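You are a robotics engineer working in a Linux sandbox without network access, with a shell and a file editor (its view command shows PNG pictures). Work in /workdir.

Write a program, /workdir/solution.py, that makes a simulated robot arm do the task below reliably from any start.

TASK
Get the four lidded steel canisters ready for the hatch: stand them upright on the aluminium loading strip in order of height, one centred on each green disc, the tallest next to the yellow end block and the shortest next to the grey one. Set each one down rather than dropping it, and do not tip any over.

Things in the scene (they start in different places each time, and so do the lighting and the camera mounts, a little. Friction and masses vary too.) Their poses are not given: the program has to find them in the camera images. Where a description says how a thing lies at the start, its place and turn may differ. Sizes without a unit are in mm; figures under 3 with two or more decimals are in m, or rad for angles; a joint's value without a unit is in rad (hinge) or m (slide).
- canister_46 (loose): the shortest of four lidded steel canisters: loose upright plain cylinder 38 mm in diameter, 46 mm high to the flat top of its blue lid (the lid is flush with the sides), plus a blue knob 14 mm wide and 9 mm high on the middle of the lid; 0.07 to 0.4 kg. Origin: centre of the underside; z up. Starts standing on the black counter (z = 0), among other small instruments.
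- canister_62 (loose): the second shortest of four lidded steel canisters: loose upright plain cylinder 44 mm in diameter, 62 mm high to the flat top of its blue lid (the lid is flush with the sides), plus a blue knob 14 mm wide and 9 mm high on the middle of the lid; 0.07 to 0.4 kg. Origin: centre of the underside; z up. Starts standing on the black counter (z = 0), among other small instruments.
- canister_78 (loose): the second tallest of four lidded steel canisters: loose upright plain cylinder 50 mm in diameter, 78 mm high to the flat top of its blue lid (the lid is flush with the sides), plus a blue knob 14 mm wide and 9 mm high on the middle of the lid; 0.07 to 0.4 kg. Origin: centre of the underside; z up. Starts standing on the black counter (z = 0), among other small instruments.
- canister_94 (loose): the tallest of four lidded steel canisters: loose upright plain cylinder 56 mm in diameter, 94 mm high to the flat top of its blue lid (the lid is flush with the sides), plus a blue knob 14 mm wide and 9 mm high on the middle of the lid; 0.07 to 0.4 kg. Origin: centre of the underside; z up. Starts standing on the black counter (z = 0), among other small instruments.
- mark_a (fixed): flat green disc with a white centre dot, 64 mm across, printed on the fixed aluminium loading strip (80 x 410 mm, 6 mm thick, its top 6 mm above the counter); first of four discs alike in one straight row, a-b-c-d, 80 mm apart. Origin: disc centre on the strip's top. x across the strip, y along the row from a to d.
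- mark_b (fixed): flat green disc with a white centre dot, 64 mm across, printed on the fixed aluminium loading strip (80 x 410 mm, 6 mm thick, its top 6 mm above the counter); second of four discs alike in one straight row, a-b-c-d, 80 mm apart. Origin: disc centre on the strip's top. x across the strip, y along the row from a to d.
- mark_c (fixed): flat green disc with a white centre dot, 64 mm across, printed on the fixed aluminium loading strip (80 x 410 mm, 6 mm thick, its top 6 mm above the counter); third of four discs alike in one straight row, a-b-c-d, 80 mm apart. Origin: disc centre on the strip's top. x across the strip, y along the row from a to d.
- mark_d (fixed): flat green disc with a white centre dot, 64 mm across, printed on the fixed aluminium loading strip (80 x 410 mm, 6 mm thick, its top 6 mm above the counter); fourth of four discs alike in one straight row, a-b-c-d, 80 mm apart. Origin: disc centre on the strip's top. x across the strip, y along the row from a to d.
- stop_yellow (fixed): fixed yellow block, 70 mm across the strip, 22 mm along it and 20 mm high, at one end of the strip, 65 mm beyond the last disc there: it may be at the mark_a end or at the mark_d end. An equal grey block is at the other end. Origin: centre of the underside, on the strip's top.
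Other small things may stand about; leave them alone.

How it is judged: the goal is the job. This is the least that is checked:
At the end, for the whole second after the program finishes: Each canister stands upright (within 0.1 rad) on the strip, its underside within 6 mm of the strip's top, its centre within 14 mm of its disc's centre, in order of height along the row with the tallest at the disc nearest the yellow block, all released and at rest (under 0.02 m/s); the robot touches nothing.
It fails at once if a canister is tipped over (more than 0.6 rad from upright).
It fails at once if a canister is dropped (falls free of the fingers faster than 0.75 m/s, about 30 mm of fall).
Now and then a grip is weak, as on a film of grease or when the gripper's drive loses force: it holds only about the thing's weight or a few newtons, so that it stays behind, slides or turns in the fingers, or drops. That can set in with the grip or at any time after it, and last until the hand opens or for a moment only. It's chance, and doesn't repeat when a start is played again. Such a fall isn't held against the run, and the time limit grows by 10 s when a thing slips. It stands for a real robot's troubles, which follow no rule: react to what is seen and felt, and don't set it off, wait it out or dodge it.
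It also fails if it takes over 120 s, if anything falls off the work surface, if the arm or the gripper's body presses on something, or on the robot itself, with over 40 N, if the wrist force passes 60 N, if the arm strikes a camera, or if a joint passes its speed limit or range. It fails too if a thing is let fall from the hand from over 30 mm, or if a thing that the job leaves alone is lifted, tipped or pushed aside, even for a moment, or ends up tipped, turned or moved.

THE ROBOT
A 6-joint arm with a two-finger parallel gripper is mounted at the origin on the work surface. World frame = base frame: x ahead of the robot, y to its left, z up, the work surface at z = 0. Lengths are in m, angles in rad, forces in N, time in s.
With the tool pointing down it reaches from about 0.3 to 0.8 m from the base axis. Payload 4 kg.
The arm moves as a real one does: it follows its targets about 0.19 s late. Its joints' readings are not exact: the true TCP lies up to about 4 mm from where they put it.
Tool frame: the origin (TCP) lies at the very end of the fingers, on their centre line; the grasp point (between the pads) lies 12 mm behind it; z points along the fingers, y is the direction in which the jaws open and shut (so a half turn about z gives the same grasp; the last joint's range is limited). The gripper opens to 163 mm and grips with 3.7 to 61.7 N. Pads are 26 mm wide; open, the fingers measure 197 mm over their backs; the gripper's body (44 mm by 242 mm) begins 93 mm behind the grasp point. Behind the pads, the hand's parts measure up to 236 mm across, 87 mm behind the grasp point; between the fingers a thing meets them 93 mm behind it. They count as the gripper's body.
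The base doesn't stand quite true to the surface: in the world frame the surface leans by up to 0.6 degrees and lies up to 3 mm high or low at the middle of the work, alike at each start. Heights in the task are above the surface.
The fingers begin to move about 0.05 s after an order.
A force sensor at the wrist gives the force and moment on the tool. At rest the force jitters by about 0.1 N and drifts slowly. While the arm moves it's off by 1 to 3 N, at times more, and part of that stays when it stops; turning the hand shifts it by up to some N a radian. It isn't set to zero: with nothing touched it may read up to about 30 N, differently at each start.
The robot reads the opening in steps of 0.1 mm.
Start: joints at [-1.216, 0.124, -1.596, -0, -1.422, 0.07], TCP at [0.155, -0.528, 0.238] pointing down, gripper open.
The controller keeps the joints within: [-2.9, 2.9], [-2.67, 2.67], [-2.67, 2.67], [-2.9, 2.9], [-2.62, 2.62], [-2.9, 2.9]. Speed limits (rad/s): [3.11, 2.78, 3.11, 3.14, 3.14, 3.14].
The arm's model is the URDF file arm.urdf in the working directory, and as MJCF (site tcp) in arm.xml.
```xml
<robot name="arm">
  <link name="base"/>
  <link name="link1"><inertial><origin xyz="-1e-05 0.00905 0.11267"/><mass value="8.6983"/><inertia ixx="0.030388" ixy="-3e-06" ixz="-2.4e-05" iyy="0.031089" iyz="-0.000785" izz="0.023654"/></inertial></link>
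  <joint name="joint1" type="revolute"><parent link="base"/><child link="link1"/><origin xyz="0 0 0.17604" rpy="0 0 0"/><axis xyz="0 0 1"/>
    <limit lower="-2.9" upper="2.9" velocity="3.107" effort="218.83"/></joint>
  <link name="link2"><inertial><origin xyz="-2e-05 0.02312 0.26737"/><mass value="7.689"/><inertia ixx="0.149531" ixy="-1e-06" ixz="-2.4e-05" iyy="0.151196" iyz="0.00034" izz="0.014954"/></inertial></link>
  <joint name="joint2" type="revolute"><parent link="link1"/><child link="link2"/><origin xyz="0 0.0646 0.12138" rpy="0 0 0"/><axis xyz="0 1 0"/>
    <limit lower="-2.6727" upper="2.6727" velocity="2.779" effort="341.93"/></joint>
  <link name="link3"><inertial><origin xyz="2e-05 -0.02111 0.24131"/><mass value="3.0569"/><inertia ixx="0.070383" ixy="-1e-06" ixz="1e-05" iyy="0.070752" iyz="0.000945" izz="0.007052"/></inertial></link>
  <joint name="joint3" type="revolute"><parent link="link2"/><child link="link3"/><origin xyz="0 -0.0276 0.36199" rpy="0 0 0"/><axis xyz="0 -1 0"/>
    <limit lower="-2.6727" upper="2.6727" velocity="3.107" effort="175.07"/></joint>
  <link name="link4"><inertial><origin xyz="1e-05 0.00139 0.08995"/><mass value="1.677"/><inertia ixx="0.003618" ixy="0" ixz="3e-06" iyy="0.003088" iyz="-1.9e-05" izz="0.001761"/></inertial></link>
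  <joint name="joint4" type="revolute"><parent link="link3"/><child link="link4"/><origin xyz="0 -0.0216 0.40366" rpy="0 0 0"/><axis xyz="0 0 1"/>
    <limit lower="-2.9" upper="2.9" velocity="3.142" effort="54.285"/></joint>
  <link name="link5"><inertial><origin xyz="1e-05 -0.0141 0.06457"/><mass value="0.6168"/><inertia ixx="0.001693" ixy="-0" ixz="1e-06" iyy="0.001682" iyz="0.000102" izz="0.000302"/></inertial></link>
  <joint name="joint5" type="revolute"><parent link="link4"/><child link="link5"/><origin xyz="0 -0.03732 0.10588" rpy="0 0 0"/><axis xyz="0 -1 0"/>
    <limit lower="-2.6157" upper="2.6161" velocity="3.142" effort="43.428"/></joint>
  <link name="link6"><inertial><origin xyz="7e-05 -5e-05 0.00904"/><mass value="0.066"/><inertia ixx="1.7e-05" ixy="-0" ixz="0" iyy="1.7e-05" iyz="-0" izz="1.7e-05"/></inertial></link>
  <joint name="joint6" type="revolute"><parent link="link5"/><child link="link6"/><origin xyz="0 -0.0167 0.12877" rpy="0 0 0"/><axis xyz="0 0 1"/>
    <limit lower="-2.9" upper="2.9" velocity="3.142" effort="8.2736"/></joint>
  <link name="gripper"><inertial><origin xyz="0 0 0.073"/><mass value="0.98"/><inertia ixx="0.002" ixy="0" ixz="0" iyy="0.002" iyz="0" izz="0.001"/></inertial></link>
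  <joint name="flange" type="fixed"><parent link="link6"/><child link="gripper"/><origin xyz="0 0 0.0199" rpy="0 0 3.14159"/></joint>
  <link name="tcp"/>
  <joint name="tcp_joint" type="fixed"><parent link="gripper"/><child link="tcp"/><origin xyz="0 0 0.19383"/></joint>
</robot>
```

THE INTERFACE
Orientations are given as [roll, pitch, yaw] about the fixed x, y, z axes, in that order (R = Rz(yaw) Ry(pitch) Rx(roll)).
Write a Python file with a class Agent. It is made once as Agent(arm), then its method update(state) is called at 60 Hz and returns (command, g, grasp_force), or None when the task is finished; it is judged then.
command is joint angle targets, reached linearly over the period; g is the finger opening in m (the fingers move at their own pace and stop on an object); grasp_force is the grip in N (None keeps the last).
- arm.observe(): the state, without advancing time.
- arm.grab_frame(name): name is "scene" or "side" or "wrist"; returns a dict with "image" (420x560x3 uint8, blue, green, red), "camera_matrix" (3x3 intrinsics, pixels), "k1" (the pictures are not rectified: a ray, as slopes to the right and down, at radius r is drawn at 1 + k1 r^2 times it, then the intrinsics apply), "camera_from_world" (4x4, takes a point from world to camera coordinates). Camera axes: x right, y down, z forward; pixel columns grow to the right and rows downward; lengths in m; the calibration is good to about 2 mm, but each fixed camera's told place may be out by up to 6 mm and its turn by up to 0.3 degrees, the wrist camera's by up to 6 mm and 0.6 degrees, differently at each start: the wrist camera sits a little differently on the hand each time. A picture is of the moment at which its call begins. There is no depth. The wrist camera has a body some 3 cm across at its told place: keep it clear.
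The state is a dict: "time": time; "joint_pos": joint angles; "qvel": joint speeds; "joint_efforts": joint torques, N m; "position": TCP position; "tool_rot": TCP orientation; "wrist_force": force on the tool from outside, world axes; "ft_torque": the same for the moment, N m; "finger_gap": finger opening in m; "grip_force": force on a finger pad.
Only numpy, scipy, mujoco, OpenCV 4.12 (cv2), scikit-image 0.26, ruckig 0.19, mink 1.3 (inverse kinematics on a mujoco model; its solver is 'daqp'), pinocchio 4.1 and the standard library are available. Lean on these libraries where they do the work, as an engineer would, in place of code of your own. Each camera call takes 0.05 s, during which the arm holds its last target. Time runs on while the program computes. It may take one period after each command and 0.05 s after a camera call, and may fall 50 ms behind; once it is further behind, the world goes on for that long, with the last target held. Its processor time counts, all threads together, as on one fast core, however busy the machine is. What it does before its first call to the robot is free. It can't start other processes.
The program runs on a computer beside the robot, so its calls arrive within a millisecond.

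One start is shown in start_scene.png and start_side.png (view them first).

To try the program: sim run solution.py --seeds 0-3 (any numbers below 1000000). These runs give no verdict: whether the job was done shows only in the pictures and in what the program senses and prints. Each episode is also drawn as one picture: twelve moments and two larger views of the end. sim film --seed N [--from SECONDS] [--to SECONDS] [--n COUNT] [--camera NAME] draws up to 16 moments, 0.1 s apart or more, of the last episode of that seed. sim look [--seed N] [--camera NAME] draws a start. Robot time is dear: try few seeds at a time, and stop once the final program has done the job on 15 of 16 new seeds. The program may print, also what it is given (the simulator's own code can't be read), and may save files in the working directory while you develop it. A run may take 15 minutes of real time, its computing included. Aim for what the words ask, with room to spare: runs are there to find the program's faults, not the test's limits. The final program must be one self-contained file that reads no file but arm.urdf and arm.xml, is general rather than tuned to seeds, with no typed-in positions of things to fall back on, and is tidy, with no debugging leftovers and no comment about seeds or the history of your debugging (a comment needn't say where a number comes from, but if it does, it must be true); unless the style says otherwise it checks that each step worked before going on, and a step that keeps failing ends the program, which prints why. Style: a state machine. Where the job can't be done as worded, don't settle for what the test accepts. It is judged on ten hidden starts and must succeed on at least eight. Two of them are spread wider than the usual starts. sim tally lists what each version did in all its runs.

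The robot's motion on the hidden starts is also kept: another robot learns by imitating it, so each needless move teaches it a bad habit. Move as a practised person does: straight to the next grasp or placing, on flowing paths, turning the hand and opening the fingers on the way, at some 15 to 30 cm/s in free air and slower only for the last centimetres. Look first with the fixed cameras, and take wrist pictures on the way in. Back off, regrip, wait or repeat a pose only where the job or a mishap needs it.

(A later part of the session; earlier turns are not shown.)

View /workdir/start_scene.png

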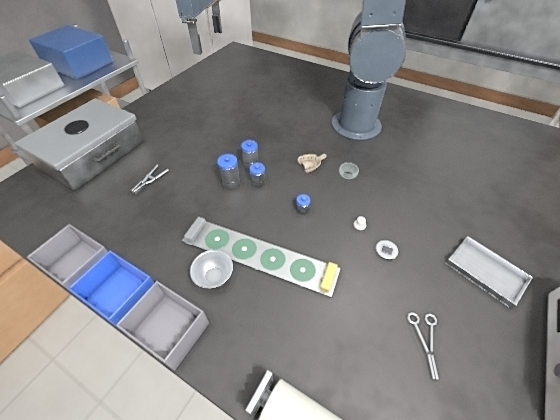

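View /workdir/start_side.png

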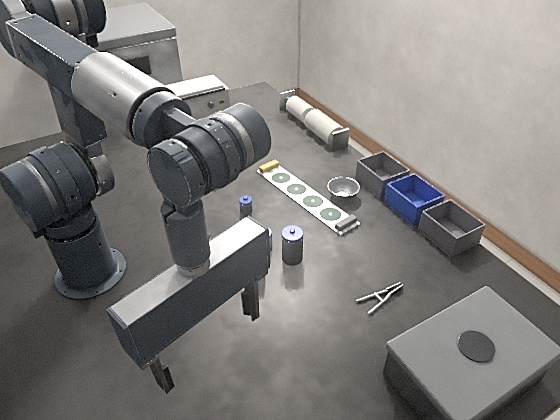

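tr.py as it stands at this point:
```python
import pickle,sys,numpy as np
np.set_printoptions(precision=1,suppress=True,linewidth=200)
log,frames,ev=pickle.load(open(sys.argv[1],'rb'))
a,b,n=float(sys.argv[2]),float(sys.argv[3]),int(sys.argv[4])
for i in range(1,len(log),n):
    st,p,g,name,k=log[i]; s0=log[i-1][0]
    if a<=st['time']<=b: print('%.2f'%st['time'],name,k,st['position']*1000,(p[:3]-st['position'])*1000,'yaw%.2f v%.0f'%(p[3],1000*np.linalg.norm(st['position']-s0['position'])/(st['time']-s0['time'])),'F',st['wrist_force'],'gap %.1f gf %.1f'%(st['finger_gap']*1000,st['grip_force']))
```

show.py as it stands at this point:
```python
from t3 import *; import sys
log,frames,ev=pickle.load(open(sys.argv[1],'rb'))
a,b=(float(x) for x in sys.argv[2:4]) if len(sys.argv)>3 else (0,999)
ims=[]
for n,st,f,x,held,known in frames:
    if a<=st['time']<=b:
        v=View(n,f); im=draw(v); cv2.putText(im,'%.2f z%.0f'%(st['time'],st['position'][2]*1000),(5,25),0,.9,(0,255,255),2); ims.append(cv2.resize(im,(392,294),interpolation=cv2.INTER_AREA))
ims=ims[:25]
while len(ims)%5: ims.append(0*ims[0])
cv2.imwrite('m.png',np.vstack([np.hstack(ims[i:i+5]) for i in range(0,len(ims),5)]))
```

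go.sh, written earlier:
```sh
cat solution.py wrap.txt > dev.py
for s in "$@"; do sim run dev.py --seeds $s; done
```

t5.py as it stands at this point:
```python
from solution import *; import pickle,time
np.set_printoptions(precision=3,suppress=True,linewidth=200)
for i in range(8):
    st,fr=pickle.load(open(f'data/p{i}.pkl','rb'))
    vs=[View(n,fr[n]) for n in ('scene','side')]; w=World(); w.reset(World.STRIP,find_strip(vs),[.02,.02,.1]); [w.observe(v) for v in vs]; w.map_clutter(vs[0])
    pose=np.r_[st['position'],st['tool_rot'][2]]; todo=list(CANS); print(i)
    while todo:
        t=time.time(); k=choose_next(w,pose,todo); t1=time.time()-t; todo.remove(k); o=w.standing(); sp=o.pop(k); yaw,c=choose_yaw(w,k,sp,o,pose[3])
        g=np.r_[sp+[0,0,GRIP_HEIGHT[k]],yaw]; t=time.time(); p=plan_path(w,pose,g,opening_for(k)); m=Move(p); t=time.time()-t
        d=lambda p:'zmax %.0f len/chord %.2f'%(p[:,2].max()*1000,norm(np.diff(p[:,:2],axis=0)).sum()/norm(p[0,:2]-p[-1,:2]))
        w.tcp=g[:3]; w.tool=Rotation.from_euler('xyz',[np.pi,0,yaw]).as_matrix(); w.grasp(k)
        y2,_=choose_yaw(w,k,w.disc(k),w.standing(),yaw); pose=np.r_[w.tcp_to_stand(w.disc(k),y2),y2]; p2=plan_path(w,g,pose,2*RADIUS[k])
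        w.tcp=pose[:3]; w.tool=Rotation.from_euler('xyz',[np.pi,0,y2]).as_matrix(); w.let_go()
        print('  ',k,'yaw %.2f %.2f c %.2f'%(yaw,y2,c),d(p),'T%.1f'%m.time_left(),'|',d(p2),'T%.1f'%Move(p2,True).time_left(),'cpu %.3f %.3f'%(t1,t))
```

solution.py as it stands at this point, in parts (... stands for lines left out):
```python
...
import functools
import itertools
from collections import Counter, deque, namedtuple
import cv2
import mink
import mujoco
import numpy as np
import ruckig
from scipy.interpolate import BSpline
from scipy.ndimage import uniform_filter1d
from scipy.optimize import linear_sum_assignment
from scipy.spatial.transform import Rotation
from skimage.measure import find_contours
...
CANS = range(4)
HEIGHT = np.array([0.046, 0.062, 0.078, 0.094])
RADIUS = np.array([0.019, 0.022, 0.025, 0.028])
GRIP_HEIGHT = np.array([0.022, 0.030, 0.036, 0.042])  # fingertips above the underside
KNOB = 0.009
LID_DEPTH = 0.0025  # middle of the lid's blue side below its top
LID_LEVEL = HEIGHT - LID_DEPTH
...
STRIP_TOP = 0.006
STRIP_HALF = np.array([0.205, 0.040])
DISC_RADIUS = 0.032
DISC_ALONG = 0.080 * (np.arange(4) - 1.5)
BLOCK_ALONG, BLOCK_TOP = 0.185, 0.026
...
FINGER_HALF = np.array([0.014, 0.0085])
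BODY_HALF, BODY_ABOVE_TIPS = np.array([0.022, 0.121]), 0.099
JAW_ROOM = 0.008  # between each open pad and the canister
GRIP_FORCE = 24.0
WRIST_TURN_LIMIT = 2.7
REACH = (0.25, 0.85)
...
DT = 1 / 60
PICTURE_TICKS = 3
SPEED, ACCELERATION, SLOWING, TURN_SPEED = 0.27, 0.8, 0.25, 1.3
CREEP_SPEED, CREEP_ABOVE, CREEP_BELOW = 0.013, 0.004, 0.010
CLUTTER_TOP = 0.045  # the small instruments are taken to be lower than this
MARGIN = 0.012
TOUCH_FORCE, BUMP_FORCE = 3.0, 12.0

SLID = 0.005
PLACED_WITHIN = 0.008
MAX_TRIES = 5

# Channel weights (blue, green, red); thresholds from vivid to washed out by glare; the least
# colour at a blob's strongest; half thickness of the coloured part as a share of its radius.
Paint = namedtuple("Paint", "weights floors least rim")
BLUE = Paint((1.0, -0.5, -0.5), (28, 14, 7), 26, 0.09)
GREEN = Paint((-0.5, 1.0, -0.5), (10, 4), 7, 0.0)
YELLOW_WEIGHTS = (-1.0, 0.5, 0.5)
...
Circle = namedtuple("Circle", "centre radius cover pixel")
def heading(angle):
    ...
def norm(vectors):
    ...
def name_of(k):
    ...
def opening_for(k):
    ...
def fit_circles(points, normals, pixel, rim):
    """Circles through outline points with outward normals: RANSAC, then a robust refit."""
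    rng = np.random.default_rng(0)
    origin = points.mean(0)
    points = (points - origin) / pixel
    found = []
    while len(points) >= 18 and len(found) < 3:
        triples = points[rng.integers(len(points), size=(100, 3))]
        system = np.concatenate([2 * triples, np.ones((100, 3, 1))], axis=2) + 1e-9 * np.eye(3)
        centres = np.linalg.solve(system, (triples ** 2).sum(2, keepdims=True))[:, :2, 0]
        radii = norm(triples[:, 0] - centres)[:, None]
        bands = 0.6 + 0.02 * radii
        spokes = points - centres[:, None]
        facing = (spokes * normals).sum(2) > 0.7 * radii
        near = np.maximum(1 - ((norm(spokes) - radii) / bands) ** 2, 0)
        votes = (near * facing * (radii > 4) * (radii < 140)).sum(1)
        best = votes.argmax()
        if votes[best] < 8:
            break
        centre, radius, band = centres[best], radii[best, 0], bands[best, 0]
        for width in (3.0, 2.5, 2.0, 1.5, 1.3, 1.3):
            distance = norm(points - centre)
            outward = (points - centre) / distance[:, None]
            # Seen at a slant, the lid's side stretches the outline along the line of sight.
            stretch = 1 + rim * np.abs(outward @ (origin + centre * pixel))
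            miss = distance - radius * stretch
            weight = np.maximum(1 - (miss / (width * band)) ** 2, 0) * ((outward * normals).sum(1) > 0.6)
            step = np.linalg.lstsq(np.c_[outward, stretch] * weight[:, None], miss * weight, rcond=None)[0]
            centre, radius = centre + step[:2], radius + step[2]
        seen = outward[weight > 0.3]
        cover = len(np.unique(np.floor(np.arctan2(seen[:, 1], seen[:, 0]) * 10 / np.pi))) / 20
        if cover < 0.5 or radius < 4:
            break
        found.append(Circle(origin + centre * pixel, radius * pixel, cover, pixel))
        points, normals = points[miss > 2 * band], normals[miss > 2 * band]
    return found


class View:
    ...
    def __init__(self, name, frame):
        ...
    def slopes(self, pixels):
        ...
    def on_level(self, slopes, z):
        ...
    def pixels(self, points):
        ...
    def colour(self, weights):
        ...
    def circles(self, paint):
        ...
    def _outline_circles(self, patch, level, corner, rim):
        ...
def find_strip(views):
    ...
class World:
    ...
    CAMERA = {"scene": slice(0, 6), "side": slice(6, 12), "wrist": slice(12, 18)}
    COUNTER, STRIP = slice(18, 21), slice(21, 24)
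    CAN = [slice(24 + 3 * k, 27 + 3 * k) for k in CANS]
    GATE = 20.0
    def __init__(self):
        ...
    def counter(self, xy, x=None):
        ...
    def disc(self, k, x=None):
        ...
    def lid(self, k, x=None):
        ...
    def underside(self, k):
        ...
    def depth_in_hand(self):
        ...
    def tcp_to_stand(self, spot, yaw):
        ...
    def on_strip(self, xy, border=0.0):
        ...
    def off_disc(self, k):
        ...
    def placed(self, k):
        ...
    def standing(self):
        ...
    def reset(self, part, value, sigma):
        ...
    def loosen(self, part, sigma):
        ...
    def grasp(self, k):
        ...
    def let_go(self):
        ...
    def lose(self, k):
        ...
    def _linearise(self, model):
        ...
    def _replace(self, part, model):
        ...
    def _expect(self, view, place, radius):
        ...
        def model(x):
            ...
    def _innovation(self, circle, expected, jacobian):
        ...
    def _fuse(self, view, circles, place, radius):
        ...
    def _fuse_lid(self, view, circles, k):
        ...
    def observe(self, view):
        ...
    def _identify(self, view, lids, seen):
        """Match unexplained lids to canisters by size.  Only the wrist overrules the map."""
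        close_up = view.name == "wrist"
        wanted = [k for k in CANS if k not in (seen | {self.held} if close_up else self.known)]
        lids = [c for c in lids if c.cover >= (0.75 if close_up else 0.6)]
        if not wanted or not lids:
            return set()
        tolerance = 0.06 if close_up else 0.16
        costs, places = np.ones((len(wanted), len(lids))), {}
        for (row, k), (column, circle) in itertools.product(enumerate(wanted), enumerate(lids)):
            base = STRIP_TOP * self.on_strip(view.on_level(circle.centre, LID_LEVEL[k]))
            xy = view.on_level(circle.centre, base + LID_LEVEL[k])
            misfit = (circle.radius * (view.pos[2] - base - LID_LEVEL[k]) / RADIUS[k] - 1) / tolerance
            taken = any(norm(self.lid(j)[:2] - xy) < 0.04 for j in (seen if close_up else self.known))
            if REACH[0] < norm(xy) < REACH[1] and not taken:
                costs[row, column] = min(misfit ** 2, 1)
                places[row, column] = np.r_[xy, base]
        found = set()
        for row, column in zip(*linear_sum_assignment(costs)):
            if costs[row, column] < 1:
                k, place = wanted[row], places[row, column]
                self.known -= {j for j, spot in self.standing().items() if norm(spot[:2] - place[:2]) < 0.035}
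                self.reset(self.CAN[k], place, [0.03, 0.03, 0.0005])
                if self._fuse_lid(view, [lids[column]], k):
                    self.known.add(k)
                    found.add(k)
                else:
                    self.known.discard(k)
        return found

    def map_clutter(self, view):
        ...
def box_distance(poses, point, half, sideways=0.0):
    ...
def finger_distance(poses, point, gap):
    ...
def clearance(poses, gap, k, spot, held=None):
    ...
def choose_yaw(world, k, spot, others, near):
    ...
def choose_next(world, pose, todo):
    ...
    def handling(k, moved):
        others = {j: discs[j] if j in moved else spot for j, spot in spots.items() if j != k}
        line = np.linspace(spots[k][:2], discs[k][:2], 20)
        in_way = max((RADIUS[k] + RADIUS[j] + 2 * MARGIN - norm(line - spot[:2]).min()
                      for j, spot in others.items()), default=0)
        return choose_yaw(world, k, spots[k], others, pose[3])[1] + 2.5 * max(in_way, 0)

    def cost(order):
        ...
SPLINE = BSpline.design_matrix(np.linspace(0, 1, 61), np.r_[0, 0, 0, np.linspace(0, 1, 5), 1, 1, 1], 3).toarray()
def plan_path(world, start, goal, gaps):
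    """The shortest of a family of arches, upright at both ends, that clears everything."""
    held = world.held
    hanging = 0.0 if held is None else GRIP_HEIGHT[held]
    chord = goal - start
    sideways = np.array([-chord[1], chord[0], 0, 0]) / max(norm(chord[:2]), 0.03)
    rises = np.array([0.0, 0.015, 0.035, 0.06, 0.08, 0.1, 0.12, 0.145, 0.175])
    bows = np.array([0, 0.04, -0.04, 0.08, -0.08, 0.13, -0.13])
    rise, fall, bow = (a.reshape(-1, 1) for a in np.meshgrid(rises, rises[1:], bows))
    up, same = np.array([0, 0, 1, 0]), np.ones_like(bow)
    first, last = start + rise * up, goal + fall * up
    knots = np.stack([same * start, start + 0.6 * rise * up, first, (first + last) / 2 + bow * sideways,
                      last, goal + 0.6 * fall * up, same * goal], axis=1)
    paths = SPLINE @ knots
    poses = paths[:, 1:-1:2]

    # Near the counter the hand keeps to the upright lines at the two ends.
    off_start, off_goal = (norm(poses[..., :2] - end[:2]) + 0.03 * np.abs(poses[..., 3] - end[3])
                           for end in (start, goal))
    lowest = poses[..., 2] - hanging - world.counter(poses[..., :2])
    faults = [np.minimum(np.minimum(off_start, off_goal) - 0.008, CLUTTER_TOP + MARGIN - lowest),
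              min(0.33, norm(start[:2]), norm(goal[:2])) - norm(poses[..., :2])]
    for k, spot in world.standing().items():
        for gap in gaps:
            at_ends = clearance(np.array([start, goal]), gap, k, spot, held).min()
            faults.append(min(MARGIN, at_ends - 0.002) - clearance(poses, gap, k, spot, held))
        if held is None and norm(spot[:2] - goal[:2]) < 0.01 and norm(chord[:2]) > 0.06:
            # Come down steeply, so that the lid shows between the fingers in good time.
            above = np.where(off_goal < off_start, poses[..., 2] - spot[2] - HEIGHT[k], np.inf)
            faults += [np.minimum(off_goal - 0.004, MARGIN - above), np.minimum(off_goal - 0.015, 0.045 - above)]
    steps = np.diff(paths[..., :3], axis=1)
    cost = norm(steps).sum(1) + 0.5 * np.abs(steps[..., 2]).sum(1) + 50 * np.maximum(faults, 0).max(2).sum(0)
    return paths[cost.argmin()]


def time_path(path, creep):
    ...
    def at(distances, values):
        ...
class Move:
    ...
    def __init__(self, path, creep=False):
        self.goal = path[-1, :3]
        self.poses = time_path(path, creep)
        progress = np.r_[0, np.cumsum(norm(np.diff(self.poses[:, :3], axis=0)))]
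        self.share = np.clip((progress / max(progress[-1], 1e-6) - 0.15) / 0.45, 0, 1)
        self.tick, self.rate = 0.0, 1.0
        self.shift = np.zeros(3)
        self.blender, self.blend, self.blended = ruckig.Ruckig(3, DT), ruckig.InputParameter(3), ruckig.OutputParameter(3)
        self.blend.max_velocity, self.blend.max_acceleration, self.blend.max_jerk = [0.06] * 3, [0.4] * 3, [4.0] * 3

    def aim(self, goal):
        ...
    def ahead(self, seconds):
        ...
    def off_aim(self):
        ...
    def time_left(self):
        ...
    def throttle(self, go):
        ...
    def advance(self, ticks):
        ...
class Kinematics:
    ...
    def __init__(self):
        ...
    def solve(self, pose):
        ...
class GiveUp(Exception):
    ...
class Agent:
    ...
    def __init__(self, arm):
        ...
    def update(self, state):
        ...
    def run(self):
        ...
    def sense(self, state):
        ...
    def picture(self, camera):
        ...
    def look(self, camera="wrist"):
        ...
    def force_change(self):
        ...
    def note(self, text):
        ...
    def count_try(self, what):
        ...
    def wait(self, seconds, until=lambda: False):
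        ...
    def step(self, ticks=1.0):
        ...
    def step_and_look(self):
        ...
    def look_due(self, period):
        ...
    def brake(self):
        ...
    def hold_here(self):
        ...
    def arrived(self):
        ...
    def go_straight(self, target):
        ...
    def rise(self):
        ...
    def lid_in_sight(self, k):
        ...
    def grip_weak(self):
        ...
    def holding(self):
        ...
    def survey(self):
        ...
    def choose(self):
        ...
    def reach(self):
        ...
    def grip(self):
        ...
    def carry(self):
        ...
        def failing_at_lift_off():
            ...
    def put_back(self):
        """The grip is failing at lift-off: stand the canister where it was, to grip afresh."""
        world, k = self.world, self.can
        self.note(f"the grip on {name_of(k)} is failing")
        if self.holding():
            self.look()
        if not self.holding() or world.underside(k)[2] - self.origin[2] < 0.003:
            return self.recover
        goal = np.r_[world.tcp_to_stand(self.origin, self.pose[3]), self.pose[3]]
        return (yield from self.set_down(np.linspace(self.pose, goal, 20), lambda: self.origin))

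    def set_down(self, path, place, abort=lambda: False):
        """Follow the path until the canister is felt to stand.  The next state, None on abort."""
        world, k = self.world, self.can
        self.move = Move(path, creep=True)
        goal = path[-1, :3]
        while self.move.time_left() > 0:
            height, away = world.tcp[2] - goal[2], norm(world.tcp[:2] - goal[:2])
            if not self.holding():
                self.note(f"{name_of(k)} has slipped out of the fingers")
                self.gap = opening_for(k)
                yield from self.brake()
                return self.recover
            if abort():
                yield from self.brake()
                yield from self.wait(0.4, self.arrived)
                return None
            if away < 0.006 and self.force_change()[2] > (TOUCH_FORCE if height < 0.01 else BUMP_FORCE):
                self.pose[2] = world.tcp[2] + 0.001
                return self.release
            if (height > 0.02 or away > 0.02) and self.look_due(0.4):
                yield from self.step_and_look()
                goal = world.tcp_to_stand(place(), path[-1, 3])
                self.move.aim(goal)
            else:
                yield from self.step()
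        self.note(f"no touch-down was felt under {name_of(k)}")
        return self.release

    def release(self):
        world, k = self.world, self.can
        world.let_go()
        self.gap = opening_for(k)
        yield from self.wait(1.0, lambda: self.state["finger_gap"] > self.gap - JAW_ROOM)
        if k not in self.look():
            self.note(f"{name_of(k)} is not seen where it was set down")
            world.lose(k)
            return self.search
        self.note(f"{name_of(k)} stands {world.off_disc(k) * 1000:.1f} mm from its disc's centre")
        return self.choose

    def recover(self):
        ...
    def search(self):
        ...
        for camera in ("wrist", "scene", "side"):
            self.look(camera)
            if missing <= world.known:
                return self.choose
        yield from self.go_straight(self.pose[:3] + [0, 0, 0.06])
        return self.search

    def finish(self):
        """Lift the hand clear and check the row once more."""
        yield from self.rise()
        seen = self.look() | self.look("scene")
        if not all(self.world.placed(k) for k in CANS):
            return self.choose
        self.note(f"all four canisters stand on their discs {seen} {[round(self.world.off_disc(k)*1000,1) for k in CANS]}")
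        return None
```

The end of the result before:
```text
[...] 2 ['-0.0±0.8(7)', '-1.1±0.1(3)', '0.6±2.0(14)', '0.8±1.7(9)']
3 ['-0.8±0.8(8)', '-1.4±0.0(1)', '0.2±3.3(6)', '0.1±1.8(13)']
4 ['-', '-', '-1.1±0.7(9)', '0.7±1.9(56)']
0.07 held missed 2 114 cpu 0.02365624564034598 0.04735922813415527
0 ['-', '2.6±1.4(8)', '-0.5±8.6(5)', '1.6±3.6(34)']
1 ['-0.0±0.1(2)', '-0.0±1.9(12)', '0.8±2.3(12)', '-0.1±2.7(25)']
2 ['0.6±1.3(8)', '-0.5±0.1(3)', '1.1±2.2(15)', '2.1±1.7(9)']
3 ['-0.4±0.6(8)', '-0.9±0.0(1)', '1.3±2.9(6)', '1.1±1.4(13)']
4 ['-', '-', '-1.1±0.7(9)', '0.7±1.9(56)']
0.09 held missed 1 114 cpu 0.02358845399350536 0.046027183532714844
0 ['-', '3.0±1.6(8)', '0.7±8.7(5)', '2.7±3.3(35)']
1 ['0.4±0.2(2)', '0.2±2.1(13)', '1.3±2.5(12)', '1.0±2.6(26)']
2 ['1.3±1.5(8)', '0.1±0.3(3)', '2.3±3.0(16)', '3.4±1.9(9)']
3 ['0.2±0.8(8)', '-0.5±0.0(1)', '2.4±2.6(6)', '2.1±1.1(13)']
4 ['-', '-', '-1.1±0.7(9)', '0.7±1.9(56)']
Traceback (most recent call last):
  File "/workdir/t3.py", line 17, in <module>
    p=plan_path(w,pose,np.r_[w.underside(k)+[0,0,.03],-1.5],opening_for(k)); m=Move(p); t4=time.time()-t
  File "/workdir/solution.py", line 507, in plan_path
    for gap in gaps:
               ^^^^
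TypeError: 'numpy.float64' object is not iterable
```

```bash
cd /workdir; python - <<'E'
s=open('solution.py').read()
def rep(a,b):
    global s
    assert s.count(a)==1,(s.count(a),a)
    s=s.replace(a,b)
rep("26, 0.09)","26, 0.07)")
rep('''        triples = points[rng.integers(len(points), size=(100, 3))]
''','''        hops = rng.integers(2, len(points) // 3, size=(100, 3)).cumsum(1)
        triples = points[(rng.integers(len(points), size=(100, 1)) + hops) % len(points)]
''')
rep('''        wanted = [k for k in CANS if k not in (seen | {self.held} if close_up else self.known)]
''','''        sure = seen | (self.known & {self.held}) if close_up else set(self.known)
        wanted = [k for k in CANS if k not in sure]
''')
rep("for j in (seen if close_up else self.known))","for j in sure)")
rep('''        return choose_yaw(world, k, spots[k], others, pose[3])[1] + 2.5 * max(in_way, 0)
''','''        blocked = any(norm(spot[:2] - discs[k][:2]) < RADIUS[k] + RADIUS[j] + MARGIN for j, spot in others.items())
        return choose_yaw(world, k, spots[k], others, pose[3])[1] + 2.5 * max(in_way, 0) + 100 * blocked
''')
rep('''    rises = np.array([0.0, 0.015, 0.035, 0.06, 0.08, 0.1, 0.12, 0.145, 0.175])
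''','''    falls = np.array([0.015, 0.035, 0.06, 0.08, 0.1, 0.12, 0.145, 0.175])
    rises = np.r_[0.0, falls] if held is None else falls
''')
rep("np.meshgrid(rises, rises[1:], bows)","np.meshgrid(rises, falls, bows)")
rep('''        progress = np.r_[0, np.cumsum(norm(np.diff(self.poses[:, :3], axis=0)))]
        self.share = np.clip((progress / max(progress[-1], 1e-6) - 0.15) / 0.45, 0, 1)
''','''        # The shift sets in once the hand has left the upright line on which it starts.
        gone = norm(self.poses[:, :2] - path[0, :2])
        self.share = np.clip((gone - 0.01) / 0.02, 0, 1) if gone[-1] > 0.06 else np.ones(len(gone))
''')
rep('''        self.blender, self.blend, self.blended = ruckig.Ruckig(3, DT), ruckig.InputParameter(3), ruckig.OutputParameter(3)
        self.blend.max_velocity, self.blend.max_acceleration, self.blend.max_jerk = [0.06] * 3, [0.4] * 3, [4.0] * 3
''','''        self.blender = ruckig.Ruckig(3, DT)
        self.blend, self.blended = ruckig.InputParameter(3), ruckig.OutputParameter(3)
        self.blend.max_velocity = [0.08] * 3
        self.blend.max_acceleration = [0.5] * 3
        self.blend.max_jerk = [6.0] * 3
''')
rep('''            if away < 0.006 and self.force_change()[2]''','''            coming_down = away < 0.02 and self.pose[2] < world.tcp[2] - 0.001
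            if coming_down and self.force_change()[2]''')
rep("self.origin[2] < 0.003:","self.origin[2] < SLID:")
rep("MAX_TRIES = 5","MAX_TRIES = 6")
rep('''        self.note(f"{name_of(k)} stands {world.off_disc(k) * 1000:.1f} mm from its disc's centre")
''','''        self.note(f"{name_of(k)} set down {world.off_disc(k) * 1000:.1f} mm from its disc's centre")
''')
a=s.index("    def finish(self):")
s=s[:a]+'''    def finish(self):
        """Lift the hand clear and check the whole row once more."""
        self.count_try("see the whole row")
        yield from self.rise()
        seen = set()
        for camera in ("wrist", "scene", "side"):
            seen |= self.look(camera)
            if not all(self.world.placed(k) for k in CANS):
                return self.choose
            if len(seen) == len(CANS):
                worst = max(map(self.world.off_disc, CANS))
                self.note(f"done: all four stand within {worst * 1000:.1f} mm of their discs' centres")
                return None
        yield from self.go_straight(self.pose[:3] + [0, 0, 0.06])
        return self.finish
'''
open('solution.py','w').write(s)
E
sed -i 's/,opening_for(k))/,[opening_for(k)])/; s/2\*RADIUS\[k\])$/[2*RADIUS[k]])/' t3.py t5.py; python t3.py | grep -v '{' | sed -n '1~2p'; python t6.py | grep held
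bash go.sh 100 101 102 103 104 105 | grep -v "^1 run\|drawn"
```

```text
    [[6.0], [-0.2], [-0.1], [-0.8]]
    [[0.5], [0.5], [-0.3], [0.1]]
    [[1.7], [1.1], [1.5], [0.4]]
    [[0.9], [1.1], [1.6], [0.1]]
    [[1.2], [1.5], [0.4], [0.4]]
    [[1.1], [2.6], [0.7], [0.1]]
    [[0.4], [-0.3], [0.2], [-1.0]]
    [[1.9], [1.4], [1.3], [2.1]]
0.05 held missed 2 114 cpu 0.023028357174931742 0.04369616508483887
0.07 held missed 2 114 cpu 0.024001382321727518 0.04649639129638672
0.09 held missed 1 114 cpu 0.02455864244577836 0.04591202735900879
seed 100: ran (23.82 s, 0.05 s of it while the program computed)
  peaks (forces smoothed over 0.04 s; joint_speed as a share of its limit): {'wrist_N': 14.64, 'joint_speed': 0.25}
  printed:
      6.1 s  canister_46 set down 1.3 mm from its disc's centre
     11.1 s  canister_62 set down 1.1 mm from its disc's centre
     16.1 s  canister_78 set down 1.1 mm from its disc's centre
     21.4 s  canister_94 set down 1.1 mm from its disc's centre
     22.4 s  done: all four stand within 2.0 mm of their discs' centres
    /workdir/runs/r008.pkl [ -0.9   0.3  -2.5   2.7   1.9 -11.5  -2.3   5.9  -1.6]
seed 101: ran (26.79 s, 0.06 s of it while the program computed)
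  peaks (forces smoothed over 0.04 s; joint_speed as a share of its limit): {'wrist_N': 15.36, 'joint_speed': 0.39}
  printed:
      6.3 s  canister_78 set down 1.1 mm from its disc's centre
     13.6 s  no touch-down was felt under canister_94
     13.7 s  canister_94 set down 7.0 mm from its disc's centre
     19.3 s  canister_46 set down 0.5 mm from its disc's centre
     24.2 s  canister_62 set down 1.3 mm from its disc's centre
     25.4 s  done: all four stand within 7.3 mm of their discs' centres
    /workdir/runs/r009.pkl [-0.6 -3.8 -2.3 -0.3 -5.1 -1.7 -1.5  4.1 -0.2]
seed 102: ran (23.82 s, 0.06 s of it while the program computed)
  peaks (forces smoothed over 0.04 s; joint_speed as a share of its limit): {'wrist_N': 18.12, 'joint_speed': 0.27}
  printed:
      6.8 s  canister_62 set down 0.2 mm from its disc's centre
     11.3 s  canister_46 set down 0.7 mm from its disc's centre
     16.3 s  canister_78 set down 0.4 mm from its disc's centre
     21.4 s  canister_94 set down 0.8 mm from its disc's centre
     22.4 s  done: all four stand within 1.5 mm of their discs' centres
    /workdir/runs/r010.pkl [ 0.5  1.1 -5.1 -1.9 -5.5 -4.3 -3.4  2.2 -0. ]
seed 103: ran (26.06 s, 0.12 s of it while the program computed)
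  peaks (forces smoothed over 0.04 s; joint_speed as a share of its limit): {'wrist_N': 16.08, 'joint_speed': 0.24}
  printed:
      5.8 s  canister_78 set down 0.3 mm from its disc's centre
     11.1 s  canister_46 set down 0.2 mm from its disc's centre
     13.9 s  the grip on canister_62 is failing
     18.2 s  canister_62 set down 0.2 mm from its disc's centre
     23.6 s  canister_94 set down 0.3 mm from its disc's centre
     24.6 s  done: all four stand within 1.6 mm of their discs' centres
    /workdir/runs/r011.pkl [-3.9 -3.8 -4.9  3.9  0.4 -6.8 -1.6  8.4  1.6]
seed 104: ran (24.88 s, 0.05 s of it while the program computed)
  peaks (forces smoothed over 0.04 s; joint_speed as a share of its limit): {'wrist_N': 16.64, 'joint_speed': 0.34}
  printed:
      6.2 s  canister_94 set down 1.9 mm from its disc's centre
     12.3 s  canister_62 set down 1.8 mm from its disc's centre
     17.0 s  canister_46 set down 1.3 mm from its disc's centre
     22.4 s  canister_78 set down 1.6 mm from its disc's centre
     23.5 s  done: all four stand within 2.0 mm of their discs' centres
    /workdir/runs/r012.pkl [ 0.8 -3.8 -1.5 -1.7 -3.9 -4.9 -1.2  0.8  2.4]
seed 105: ran (28.69 s, 0.07 s of it while the program computed)
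  peaks (forces smoothed over 0.04 s; joint_speed as a share of its limit): {'wrist_N': 16.27, 'joint_speed': 0.25}
  printed:
      6.7 s  canister_78 set down 1.8 mm from its disc's centre
      9.4 s  the grip on canister_46 is failing
     11.0 s  no touch-down was felt under canister_46
     11.2 s  canister_46 set down 261.5 mm from its disc's centre
     15.3 s  canister_46 set down 0.9 mm from its disc's centre
     20.7 s  canister_62 set down 0.6 mm from its disc's centre
     26.2 s  canister_94 set down 0.5 mm from its disc's centre
     27.3 s  done: all four stand within 2.1 mm of their discs' centres
    /workdir/runs/r013.pkl [-5.6  0.6 -3.  -0.6 -1.9  3.6 -0.9  9.6  0.9]
```

```bash
cd /workdir; python tr.py runs/r009.pkl 8.4 14 5; python show.py runs/r009.pkl 8 14.5; cp m.png m0.png;  python tr.py runs/r013.pkl 8.6 12.4 5; python show.py runs/r013.pkl 8 13
```

View /workdir/m0.png

View /workdir/m.png

```text
8.45 reach 3 [401.  242.6 152.1] [-34.1  28.  -14.5] yaw-1.29 v264 F [ 12.2 -17.8  -5.2] gap 72.0 gf 0.0
8.58 reach 3 [378.9 263.3 145.8] [-21.7  16.5 -26.6] yaw-1.29 v207 F [  8.9 -16.4  -4.4] gap 72.0 gf 0.0
8.67 reach 3 [369.5 272.5 138.5] [-14.2   8.9 -34.1] yaw-1.29 v166 F [ 10.5 -16.3  -4.9] gap 72.0 gf 0.0
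8.75 reach 3 [363.7 278.8 127.9] [ -9.1   3.  -37.3] yaw-1.29 v171 F [ 10.1 -17.3  -3.3] gap 72.0 gf 0.0
8.83 reach 3 [359.6 281.4 113.8] [ -5.4   0.9 -35.5] yaw-1.29 v180 F [  9.6 -16.9  -4.7] gap 72.0 gf 0.0
8.92 reach 3 [357.2 282.5  99.6] [ -3.3  -0.  -37.4] yaw-1.29 v165 F [ 10.2 -17.8  -6.2] gap 72.0 gf 0.0
9.05 reach 3 [355.7 283.2  79.7] [ -1.3  -0.8 -25.3] yaw-1.29 v135 F [ 10.4 -17.3  -3.9] gap 72.0 gf 0.0
9.13 reach 3 [355.4 283.3  69. ] [ -0.3  -0.8 -20.6] yaw-1.29 v122 F [ 11.1 -16.5  -5.5] gap 72.0 gf 0.0
9.22 reach 3 [355.2 283.   59.7] [ -0.   -0.5 -15.6] yaw-1.29 v104 F [ 10.4 -18.1  -5.4] gap 72.0 gf 0.0
9.30 reach 3 [355.  282.8  52.4] [  0.1  -0.4 -10.5] yaw-1.29 v78 F [ 10.2 -17.7  -5.4] gap 72.0 gf 0.0
9.38 reach 3 [354.9 282.8  47.1] [ 0.2 -0.3 -6.2] yaw-1.29 v54 F [ 10.5 -17.5  -5.5] gap 72.0 gf 0.0
9.47 reach 3 [354.9 282.8  44.1] [ 0.2 -0.3 -3.2] yaw-1.29 v25 F [ 10.1 -17.6  -4.4] gap 72.0 gf 0.0
9.55 grip 3 [354.9 282.8  42.6] [ 0.2 -0.3  0.5] yaw-1.29 v9 F [ 10.4 -17.5  -4.8] gap 71.3 gf 0.0
9.63 grip 3 [354.9 282.8  42.5] [ 0.2 -0.3  0.6] yaw-1.29 v1 F [ 10.2 -17.8  -4.5] gap 59.8 gf 0.0
9.77 carry 3 [354.9 282.7  42.5] [ 0.2 -0.3  1.7] yaw-1.29 v2 F [ 10.4 -17.7  -4.2] gap 55.6 gf 24.0
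9.85 carry 3 [354.9 282.8  42.5] [ 0.2 -0.3  6.5] yaw-1.29 v2 F [ 10.5 -17.5  -5.7] gap 55.6 gf 24.0
9.93 carry 3 [354.5 282.3  43.3] [ 0.8  0.  16.3] yaw-1.29 v27 F [ 11.2 -17.3  -8.5] gap 55.6 gf 24.0
10.02 carry 3 [352.6 280.6  46.7] [ 3.2  1.3 28.8] yaw-1.29 v68 F [ 10.1 -17.8  -9.7] gap 55.6 gf 24.0
10.15 carry 3 [352.6 280.1  64. ] [ 8.6 -1.8 35.9] yaw-1.29 v163 F [ 10.3 -17.1  -9.3] gap 55.6 gf 24.0
10.23 carry 3 [355.7 280.8  79.7] [13.1 -7.7 29.3] yaw-1.29 v195 F [ 10.8 -16.2  -8.9] gap 55.6 gf 24.0
10.32 carry 3 [360.4 279.1  93.9] [ 21.2 -15.   21.6] yaw-1.29 v172 F [ 10.3 -17.3  -7.8] gap 55.6 gf 24.0
10.40 carry 3 [367.9 274.4 104.8] [ 30.9 -22.1  15. ] yaw-1.29 v174 F [  9.8 -16.8  -7.2] gap 55.6 gf 24.0
10.48 carry 3 [379.8 266.7 113. ] [ 43.  -30.7   9.7] yaw-1.29 v213 F [  8.5 -17.4  -7.2] gap 55.6 gf 24.0
10.62 carry 3 [405.5 249.8 121.4] [ 41.5 -30.4   3.1] yaw-1.29 v244 F [ 10.2 -17.1  -9.9] gap 55.6 gf 24.0
10.70 carry 3 [422.6 237.7 123.8] [ 42.9 -31.1   1.5] yaw-1.29 v258 F [ 10.4 -17.9  -9.7] gap 55.6 gf 24.0
10.78 carry 3 [440.6 225.1 125.3] [ 43.5 -31.1   0.6] yaw-1.29 v267 F [ 10.9 -19.2  -9.2] gap 55.6 gf 24.0
10.87 carry 3 [459.  212.4 126.3] [ 43.7 -31.1  -0.1] yaw-1.29 v268 F [ 11.2 -18.8  -8.5] gap 55.6 gf 24.0
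11.00 carry 3 [488.9 191.8 127.5] [ 43.5 -30.8  -0.6] yaw-1.29 v272 F [ 12.  -18.6  -9.2] gap 55.6 gf 24.0
11.08 carry 3 [507.2 179.4 127.9] [ 43.8 -31.3  -0.6] yaw-1.29 v266 F [ 10.2 -19.7  -8.1] gap 55.6 gf 24.0
11.17 carry 3 [525.5 166.7 128.4] [ 44.1 -31.2  -1. ] yaw-1.29 v269 F [  9.8 -18.   -6.3] gap 55.6 gf 24.0
11.25 carry 3 [544.2 153.8 128.8] [ 43.9 -31.   -1.7] yaw-1.29 v271 F [  8.7 -19.1  -8.3] gap 55.6 gf 24.0
11.33 carry 3 [562.9 141.1 129. ] [ 53.5 -37.6  -3.5] yaw-1.29 v270 F [  8.2 -19.5  -6.5] gap 55.6 gf 24.0
11.47 carry 3 [592.6 121.  128.5] [ 40.1 -28.5  -4.9] yaw-1.29 v254 F [ 10.5 -16.5  -5.7] gap 55.6 gf 24.0
11.55 carry 3 [609.7 109.1 127.5] [ 37.5 -26.4  -7.3] yaw-1.29 v246 F [  9.  -18.   -7.5] gap 55.6 gf 24.0
11.63 carry 3 [626.3  97.8 125.6] [ 32.1 -22.8 -11.6] yaw-1.29 v235 F [  8.1 -18.3  -7.7] gap 55.6 gf 24.0
11.72 carry 3 [641.4  87.7 122.3] [ 23.9 -17.4 -17.6] yaw-1.29 v211 F [ 10.7 -18.1  -6.8] gap 55.6 gf 24.0
11.85 carry 3 [657.6  75.5 111.5] [ 11.9  -8.1 -24.8] yaw-1.29 v153 F [  9.2 -17.8  -7.9] gap 55.6 gf 24.0
11.93 carry 3 [663.7  71.2 101.7] [  6.7  -5.1 -22.7] yaw-1.29 v145 F [  9.3 -17.9  -7.3] gap 55.6 gf 24.0
12.02 carry 3 [666.5  68.7  91.2] [  4.4  -3.6 -15.2] yaw-1.29 v124 F [ 10.9 -16.9  -7.8] gap 55.6 gf 24.0
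12.10 carry 3 [667.7  67.1  83. ] [ 3.4 -2.9 -8.4] yaw-1.29 v84 F [ 10.5 -17.7  -8.3] gap 55.6 gf 24.0
12.18 carry 3 [668.8  65.9  78.6] [ 2.5 -2.6 -6.3] yaw-1.29 v43 F [ 10.4 -17.8  -8.2] gap 55.6 gf 24.0
12.27 carry 3 [669.9  65.   76.2] [ 1.5 -1.8 -6.7] yaw-1.29 v29 F [ 10.1 -17.9  -8.3] gap 55.6 gf 24.0
12.35 carry 3 [671.   64.3  74.3] [ 0.4 -1.  -6.4] yaw-1.29 v29 F [ 11.6 -17.4  -7.9] gap 55.6 gf 24.0
12.43 carry 3 [671.7  63.8  72.2] [-0.3 -0.6 -5.5] yaw-1.29 v25 F [ 10.2 -17.1  -9. ] gap 55.6 gf 24.0
12.52 carry 3 [672.2  63.6  70.2] [-0.7 -0.4 -4.6] yaw-1.29 v19 F [ 10.5 -17.5  -8.7] gap 55.6 gf 24.0
12.60 carry 3 [672.5  63.6  68.7] [-1.  -0.3 -4.1] yaw-1.29 v18 F [ 10.9 -17.2  -8.5] gap 55.6 gf 24.0
12.68 carry 3 [672.9  63.6  67.7] [-1.5 -0.3 -4.2] yaw-1.29 v15 F [ 10.4 -17.7  -8. ] gap 55.6 gf 24.0
12.77 carry 3 [673.1  63.6  66.6] [-1.6 -0.3 -4.2] yaw-1.29 v19 F [ 10.4 -16.9  -8.1] gap 55.6 gf 24.0
12.85 carry 3 [672.6  63.5  65.2] [-1.2 -0.3 -3.8] yaw-1.29 v21 F [ 10.5 -17.1  -7.7] gap 55.6 gf 24.0
12.93 carry 3 [672.1  63.4  63.5] [-0.6 -0.1 -3.2] yaw-1.29 v21 F [ 10.2 -17.8  -8.6] gap 55.6 gf 24.0
13.02 carry 3 [671.7  63.3  62. ] [-0.3 -0.1 -2.8] yaw-1.29 v18 F [ 10.6 -17.2  -8.3] gap 55.6 gf 24.0
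13.10 carry 3 [671.6  63.3  60.8] [-0.2 -0.1 -2.7] yaw-1.29 v14 F [  9.6 -17.4  -8.6] gap 55.6 gf 24.0
13.18 carry 3 [671.6  63.2  59.6] [-0.1 -0.  -2.7] yaw-1.29 v14 F [ 11.  -17.4  -8.4] gap 55.6 gf 24.0
13.27 carry 3 [671.6  63.3  58.6] [-0.2 -0.1 -2.5] yaw-1.29 v11 F [ 10.3 -17.3  -8.4] gap 55.6 gf 24.0
13.35 carry 3 [671.5  63.2  57.4] [-0.1 -0.  -1.9] yaw-1.29 v13 F [ 10.4 -17.3  -8.1] gap 55.6 gf 24.0
13.43 carry 3 [671.4  63.2  56.5] [ 0.  -0.  -1.5] yaw-1.29 v10 F [ 10.6 -17.6  -8. ] gap 55.6 gf 24.0
13.52 carry 3 [671.4  63.2  55.8] [ 0.  -0.  -1.2] yaw-1.29 v7 F [ 10. -18.  -8.] gap 55.6 gf 24.0
13.60 release 3 [671.4  63.2  55.2] [-0.  -0.  -0.7] yaw-1.29 v5 F [ 10.5 -17.6  -8.1] gap 55.6 gf 24.0
13.68 release 3 [671.5  63.3  55. ] [-0.1 -0.1 -0.4] yaw-1.29 v5 F [ 10.5 -17.3  -4.4] gap 57.8 gf 0.0
13.82 reach 0 [671.7  63.3  54.9] [-0.2 -0.  -0.1] yaw-1.29 v4 F [ 10.2 -17.4  -4.4] gap 70.8 gf 0.0
13.90 reach 0 [671.7  63.3  54.9] [-0.2 -0.1  2.9] yaw-1.29 v2 F [ 10.1 -17.6  -4.5] gap 71.8 gf 0.0
13.98 reach 0 [671.6  63.3  54.9] [-0.2 -0.1 11.2] yaw-1.29 v2 F [ 10.3 -17.3  -4.4] gap 71.9 gf 0.0
8.60 reach 0 [481.7 228.7  29.2] [ 0.5 -0.6 -6.7] yaw-1.29 v53 F [4.2 2.8 6. ] gap 53.9 gf 0.0
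8.68 reach 0 [481.9 228.4  25.7] [ 0.3 -0.3 -3.5] yaw-1.29 v30 F [3.9 2.4 6.5] gap 53.9 gf 0.0
8.77 grip 0 [482.1 228.3  24.1] [ 0.1 -0.2  0.3] yaw-1.29 v13 F [4.2 1.7 6.4] gap 53.9 gf 0.0
8.85 grip 0 [482.1 228.1  23.8] [ 0.  -0.1  0.6] yaw-1.29 v2 F [4.2 2.5 6.5] gap 44.6 gf 0.0
8.98 carry 0 [482.2 228.1  23.8] [-0.  -0.1  1.2] yaw-1.29 v1 F [3.8 2.9 7.9] gap 37.4 gf 24.0
9.07 carry 0 [482.2 228.1  23.9] [-0.  -0.1  5. ] yaw-1.29 v3 F [4.  2.9 7.9] gap 37.4 gf 24.0
9.15 carry 0 [482.3 228.1  24.3] [-0.1 -0.1 12.6] yaw-1.29 v13 F [4.4 2.7 5. ] gap 37.7 gf 11.9
9.23 carry 0 [480.9 227.3  27.1] [ 1.3  0.7 14.9] yaw-1.29 v53 F [3.7 2.  4.3] gap 37.7 gf 11.4
9.32 carry 0 [479.9 226.7  32.2] [ 2.3  1.2 10. ] yaw-1.29 v68 F [4.4 2.8 5.4] gap 37.7 gf 11.4
9.40 carry 0 [480.8 227.2  37.7] [1.4 0.8 4.5] yaw-1.29 v62 F [5.7 3.1 5.9] gap 37.7 gf 11.4
9.53 put_back 0 [482.3 228.1  41.8] [-0.1 -0.2 -0.5] yaw-1.29 v7 F [5.  2.6 5.6] gap 37.7 gf 11.4
9.62 put_back 0 [482.3 228.   42. ] [ 0.  -0.3 -4.8] yaw-1.29 v2 F [4.5 2.7 5.1] gap 37.7 gf 11.4
9.70 put_back 0 [482.2 228.   41.8] [ 0.2 -0.5 -9.3] yaw-1.29 v11 F [5.  3.  5.7] gap 37.7 gf 11.4
9.78 put_back 0 [483.  228.2  39.8] [ -0.6  -0.9 -10.4] yaw-1.29 v39 F [4.4 2.4 6. ] gap 37.7 gf 11.4
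9.87 put_back 0 [483.9 228.4  36.2] [-1.5 -1.2 -8.4] yaw-1.29 v47 F [4.4 2.4 6. ] gap 37.7 gf 11.4
9.95 put_back 0 [483.9 228.2  32.5] [-1.4 -1.  -5.8] yaw-1.29 v43 F [4.5 2.2 5.7] gap 37.7 gf 11.4
10.03 put_back 0 [483.1 227.6  29.4] [-0.7 -0.5 -3.8] yaw-1.29 v31 F [5.3 3.  5.1] gap 37.7 gf 11.4
10.12 put_back 0 [482.7 227.3  27.6] [-0.2 -0.2 -3. ] yaw-1.29 v20 F [4.3 2.5 5.7] gap 37.7 gf 11.4
10.20 put_back 0 [482.7 227.3  26.5] [-0.2 -0.3 -3. ] yaw-1.29 v12 F [4.3 2.3 5.7] gap 37.7 gf 11.4
10.28 put_back 0 [482.8 227.2  25.5] [-0.3 -0.2 -3. ] yaw-1.29 v15 F [4.7 2.6 6. ] gap 37.7 gf 11.4
10.37 put_back 0 [482.8 227.2  24.3] [-0.3 -0.2 -3. ] yaw-1.29 v15 F [4.3 2.5 5.8] gap 37.7 gf 11.4
10.45 put_back 0 [482.7 227.2  23.2] [-0.3 -0.2 -2.9] yaw-1.29 v13 F [4.3 2.7 7.9] gap 37.7 gf 11.4
10.53 put_back 0 [482.7 227.2  22. ] [-0.3 -0.2 -2.9] yaw-1.29 v13 F [4.2 2.7 8.4] gap 37.7 gf 11.4
10.62 put_back 0 [482.7 227.2  20.9] [-0.2 -0.2 -2.8] yaw-1.29 v15 F [4.2 2.5 7.5] gap 37.7 gf 11.4
10.70 put_back 0 [482.8 227.2  19.8] [-0.3 -0.2 -2.8] yaw-1.29 v12 F [4.2 3.3 7.3] gap 37.7 gf 11.4
10.78 put_back 0 [482.7 227.2  18.6] [-0.2 -0.2 -2.7] yaw-1.29 v12 F [4.8 2.5 7.3] gap 37.7 gf 11.4
10.87 put_back 0 [482.7 227.1  17.5] [-0.2 -0.1 -2.6] yaw-1.29 v15 F [5.  3.  7.5] gap 37.7 gf 11.4
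10.95 put_back 0 [482.6 227.1  16.3] [-0.1 -0.1 -2.1] yaw-1.29 v15 F [4.6 2.7 7.7] gap 37.7 gf 11.4
11.03 release 0 [482.5 227.   15.3] [-0.  -0.  -1.1] yaw-1.29 v12 F [4.7 2.9 7.5] gap 37.7 gf 11.4
11.12 release 0 [482.3 226.9  14.6] [ 0.2  0.1 -0.3] yaw-1.29 v7 F [4.3 2.6 6.2] gap 42.0 gf 0.0
11.25 reach 0 [482.2 226.8  14.1] [0.3 0.2 0.5] yaw-1.29 v3 F [4.4 2.6 6.4] gap 53.2 gf 0.0
11.38 reach 0 [482.2 226.9  14.1] [0.2 0.3 2.3] yaw-1.29 v0 F [4.6 2.5 6.4] gap 53.9 gf 0.0
11.47 reach 0 [482.2 226.8  14.1] [0.1 0.5 6.3] yaw-1.29 v1 F [4.5 2.5 6.5] gap 53.9 gf 0.0
11.55 reach 0 [481.9 226.7  14.5] [ 0.2  1.1 13.5] yaw-1.29 v19 F [5.  2.7 6.3] gap 53.9 gf 0.0
11.63 reach 0 [480.4 225.8  17.4] [ 1.6  2.3 15.2] yaw-1.29 v54 F [4.9 2.9 6.6] gap 53.9 gf 0.0
11.72 reach 0 [480.  225.6  23. ] [1.9 2.7 9. ] yaw-1.29 v77 F [3.8 2.9 6. ] gap 53.9 gf 0.0
11.85 reach 0 [482.6 227.1  30.5] [-0.7  1.3 -5.4] yaw-1.29 v33 F [4.9 2.8 6.8] gap 53.9 gf 0.0
11.93 reach 0 [482.9 227.2  30.5] [-1.   1.2 -8. ] yaw-1.29 v14 F [4.6 2.6 6.4] gap 53.9 gf 0.0
12.02 reach 0 [482.9 227.4  28.3] [-1.   1.  -6.6] yaw-1.29 v37 F [4.9 3.4 5.5] gap 53.9 gf 0.0
12.10 reach 0 [483.  227.9  25.4] [-1.1  0.5 -3.7] yaw-1.29 v35 F [5.  3.4 5.9] gap 53.9 gf 0.0
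12.18 grip 0 [482.7 228.1  23.4] [-0.8  0.3  0.6] yaw-1.29 v19 F [4.4 3.  5.8] gap 53.9 gf 0.0
12.27 grip 0 [482.5 228.4  23.1] [-0.6  0.   0.8] yaw-1.29 v4 F [4.4 2.5 6.8] gap 44.6 gf 0.0
12.40 carry 0 [482.4 228.6  23.1] [-0.5 -0.2  1.5] yaw-1.29 v3 F [4.7 2.2 6.2] gap 37.6 gf 24.0
```

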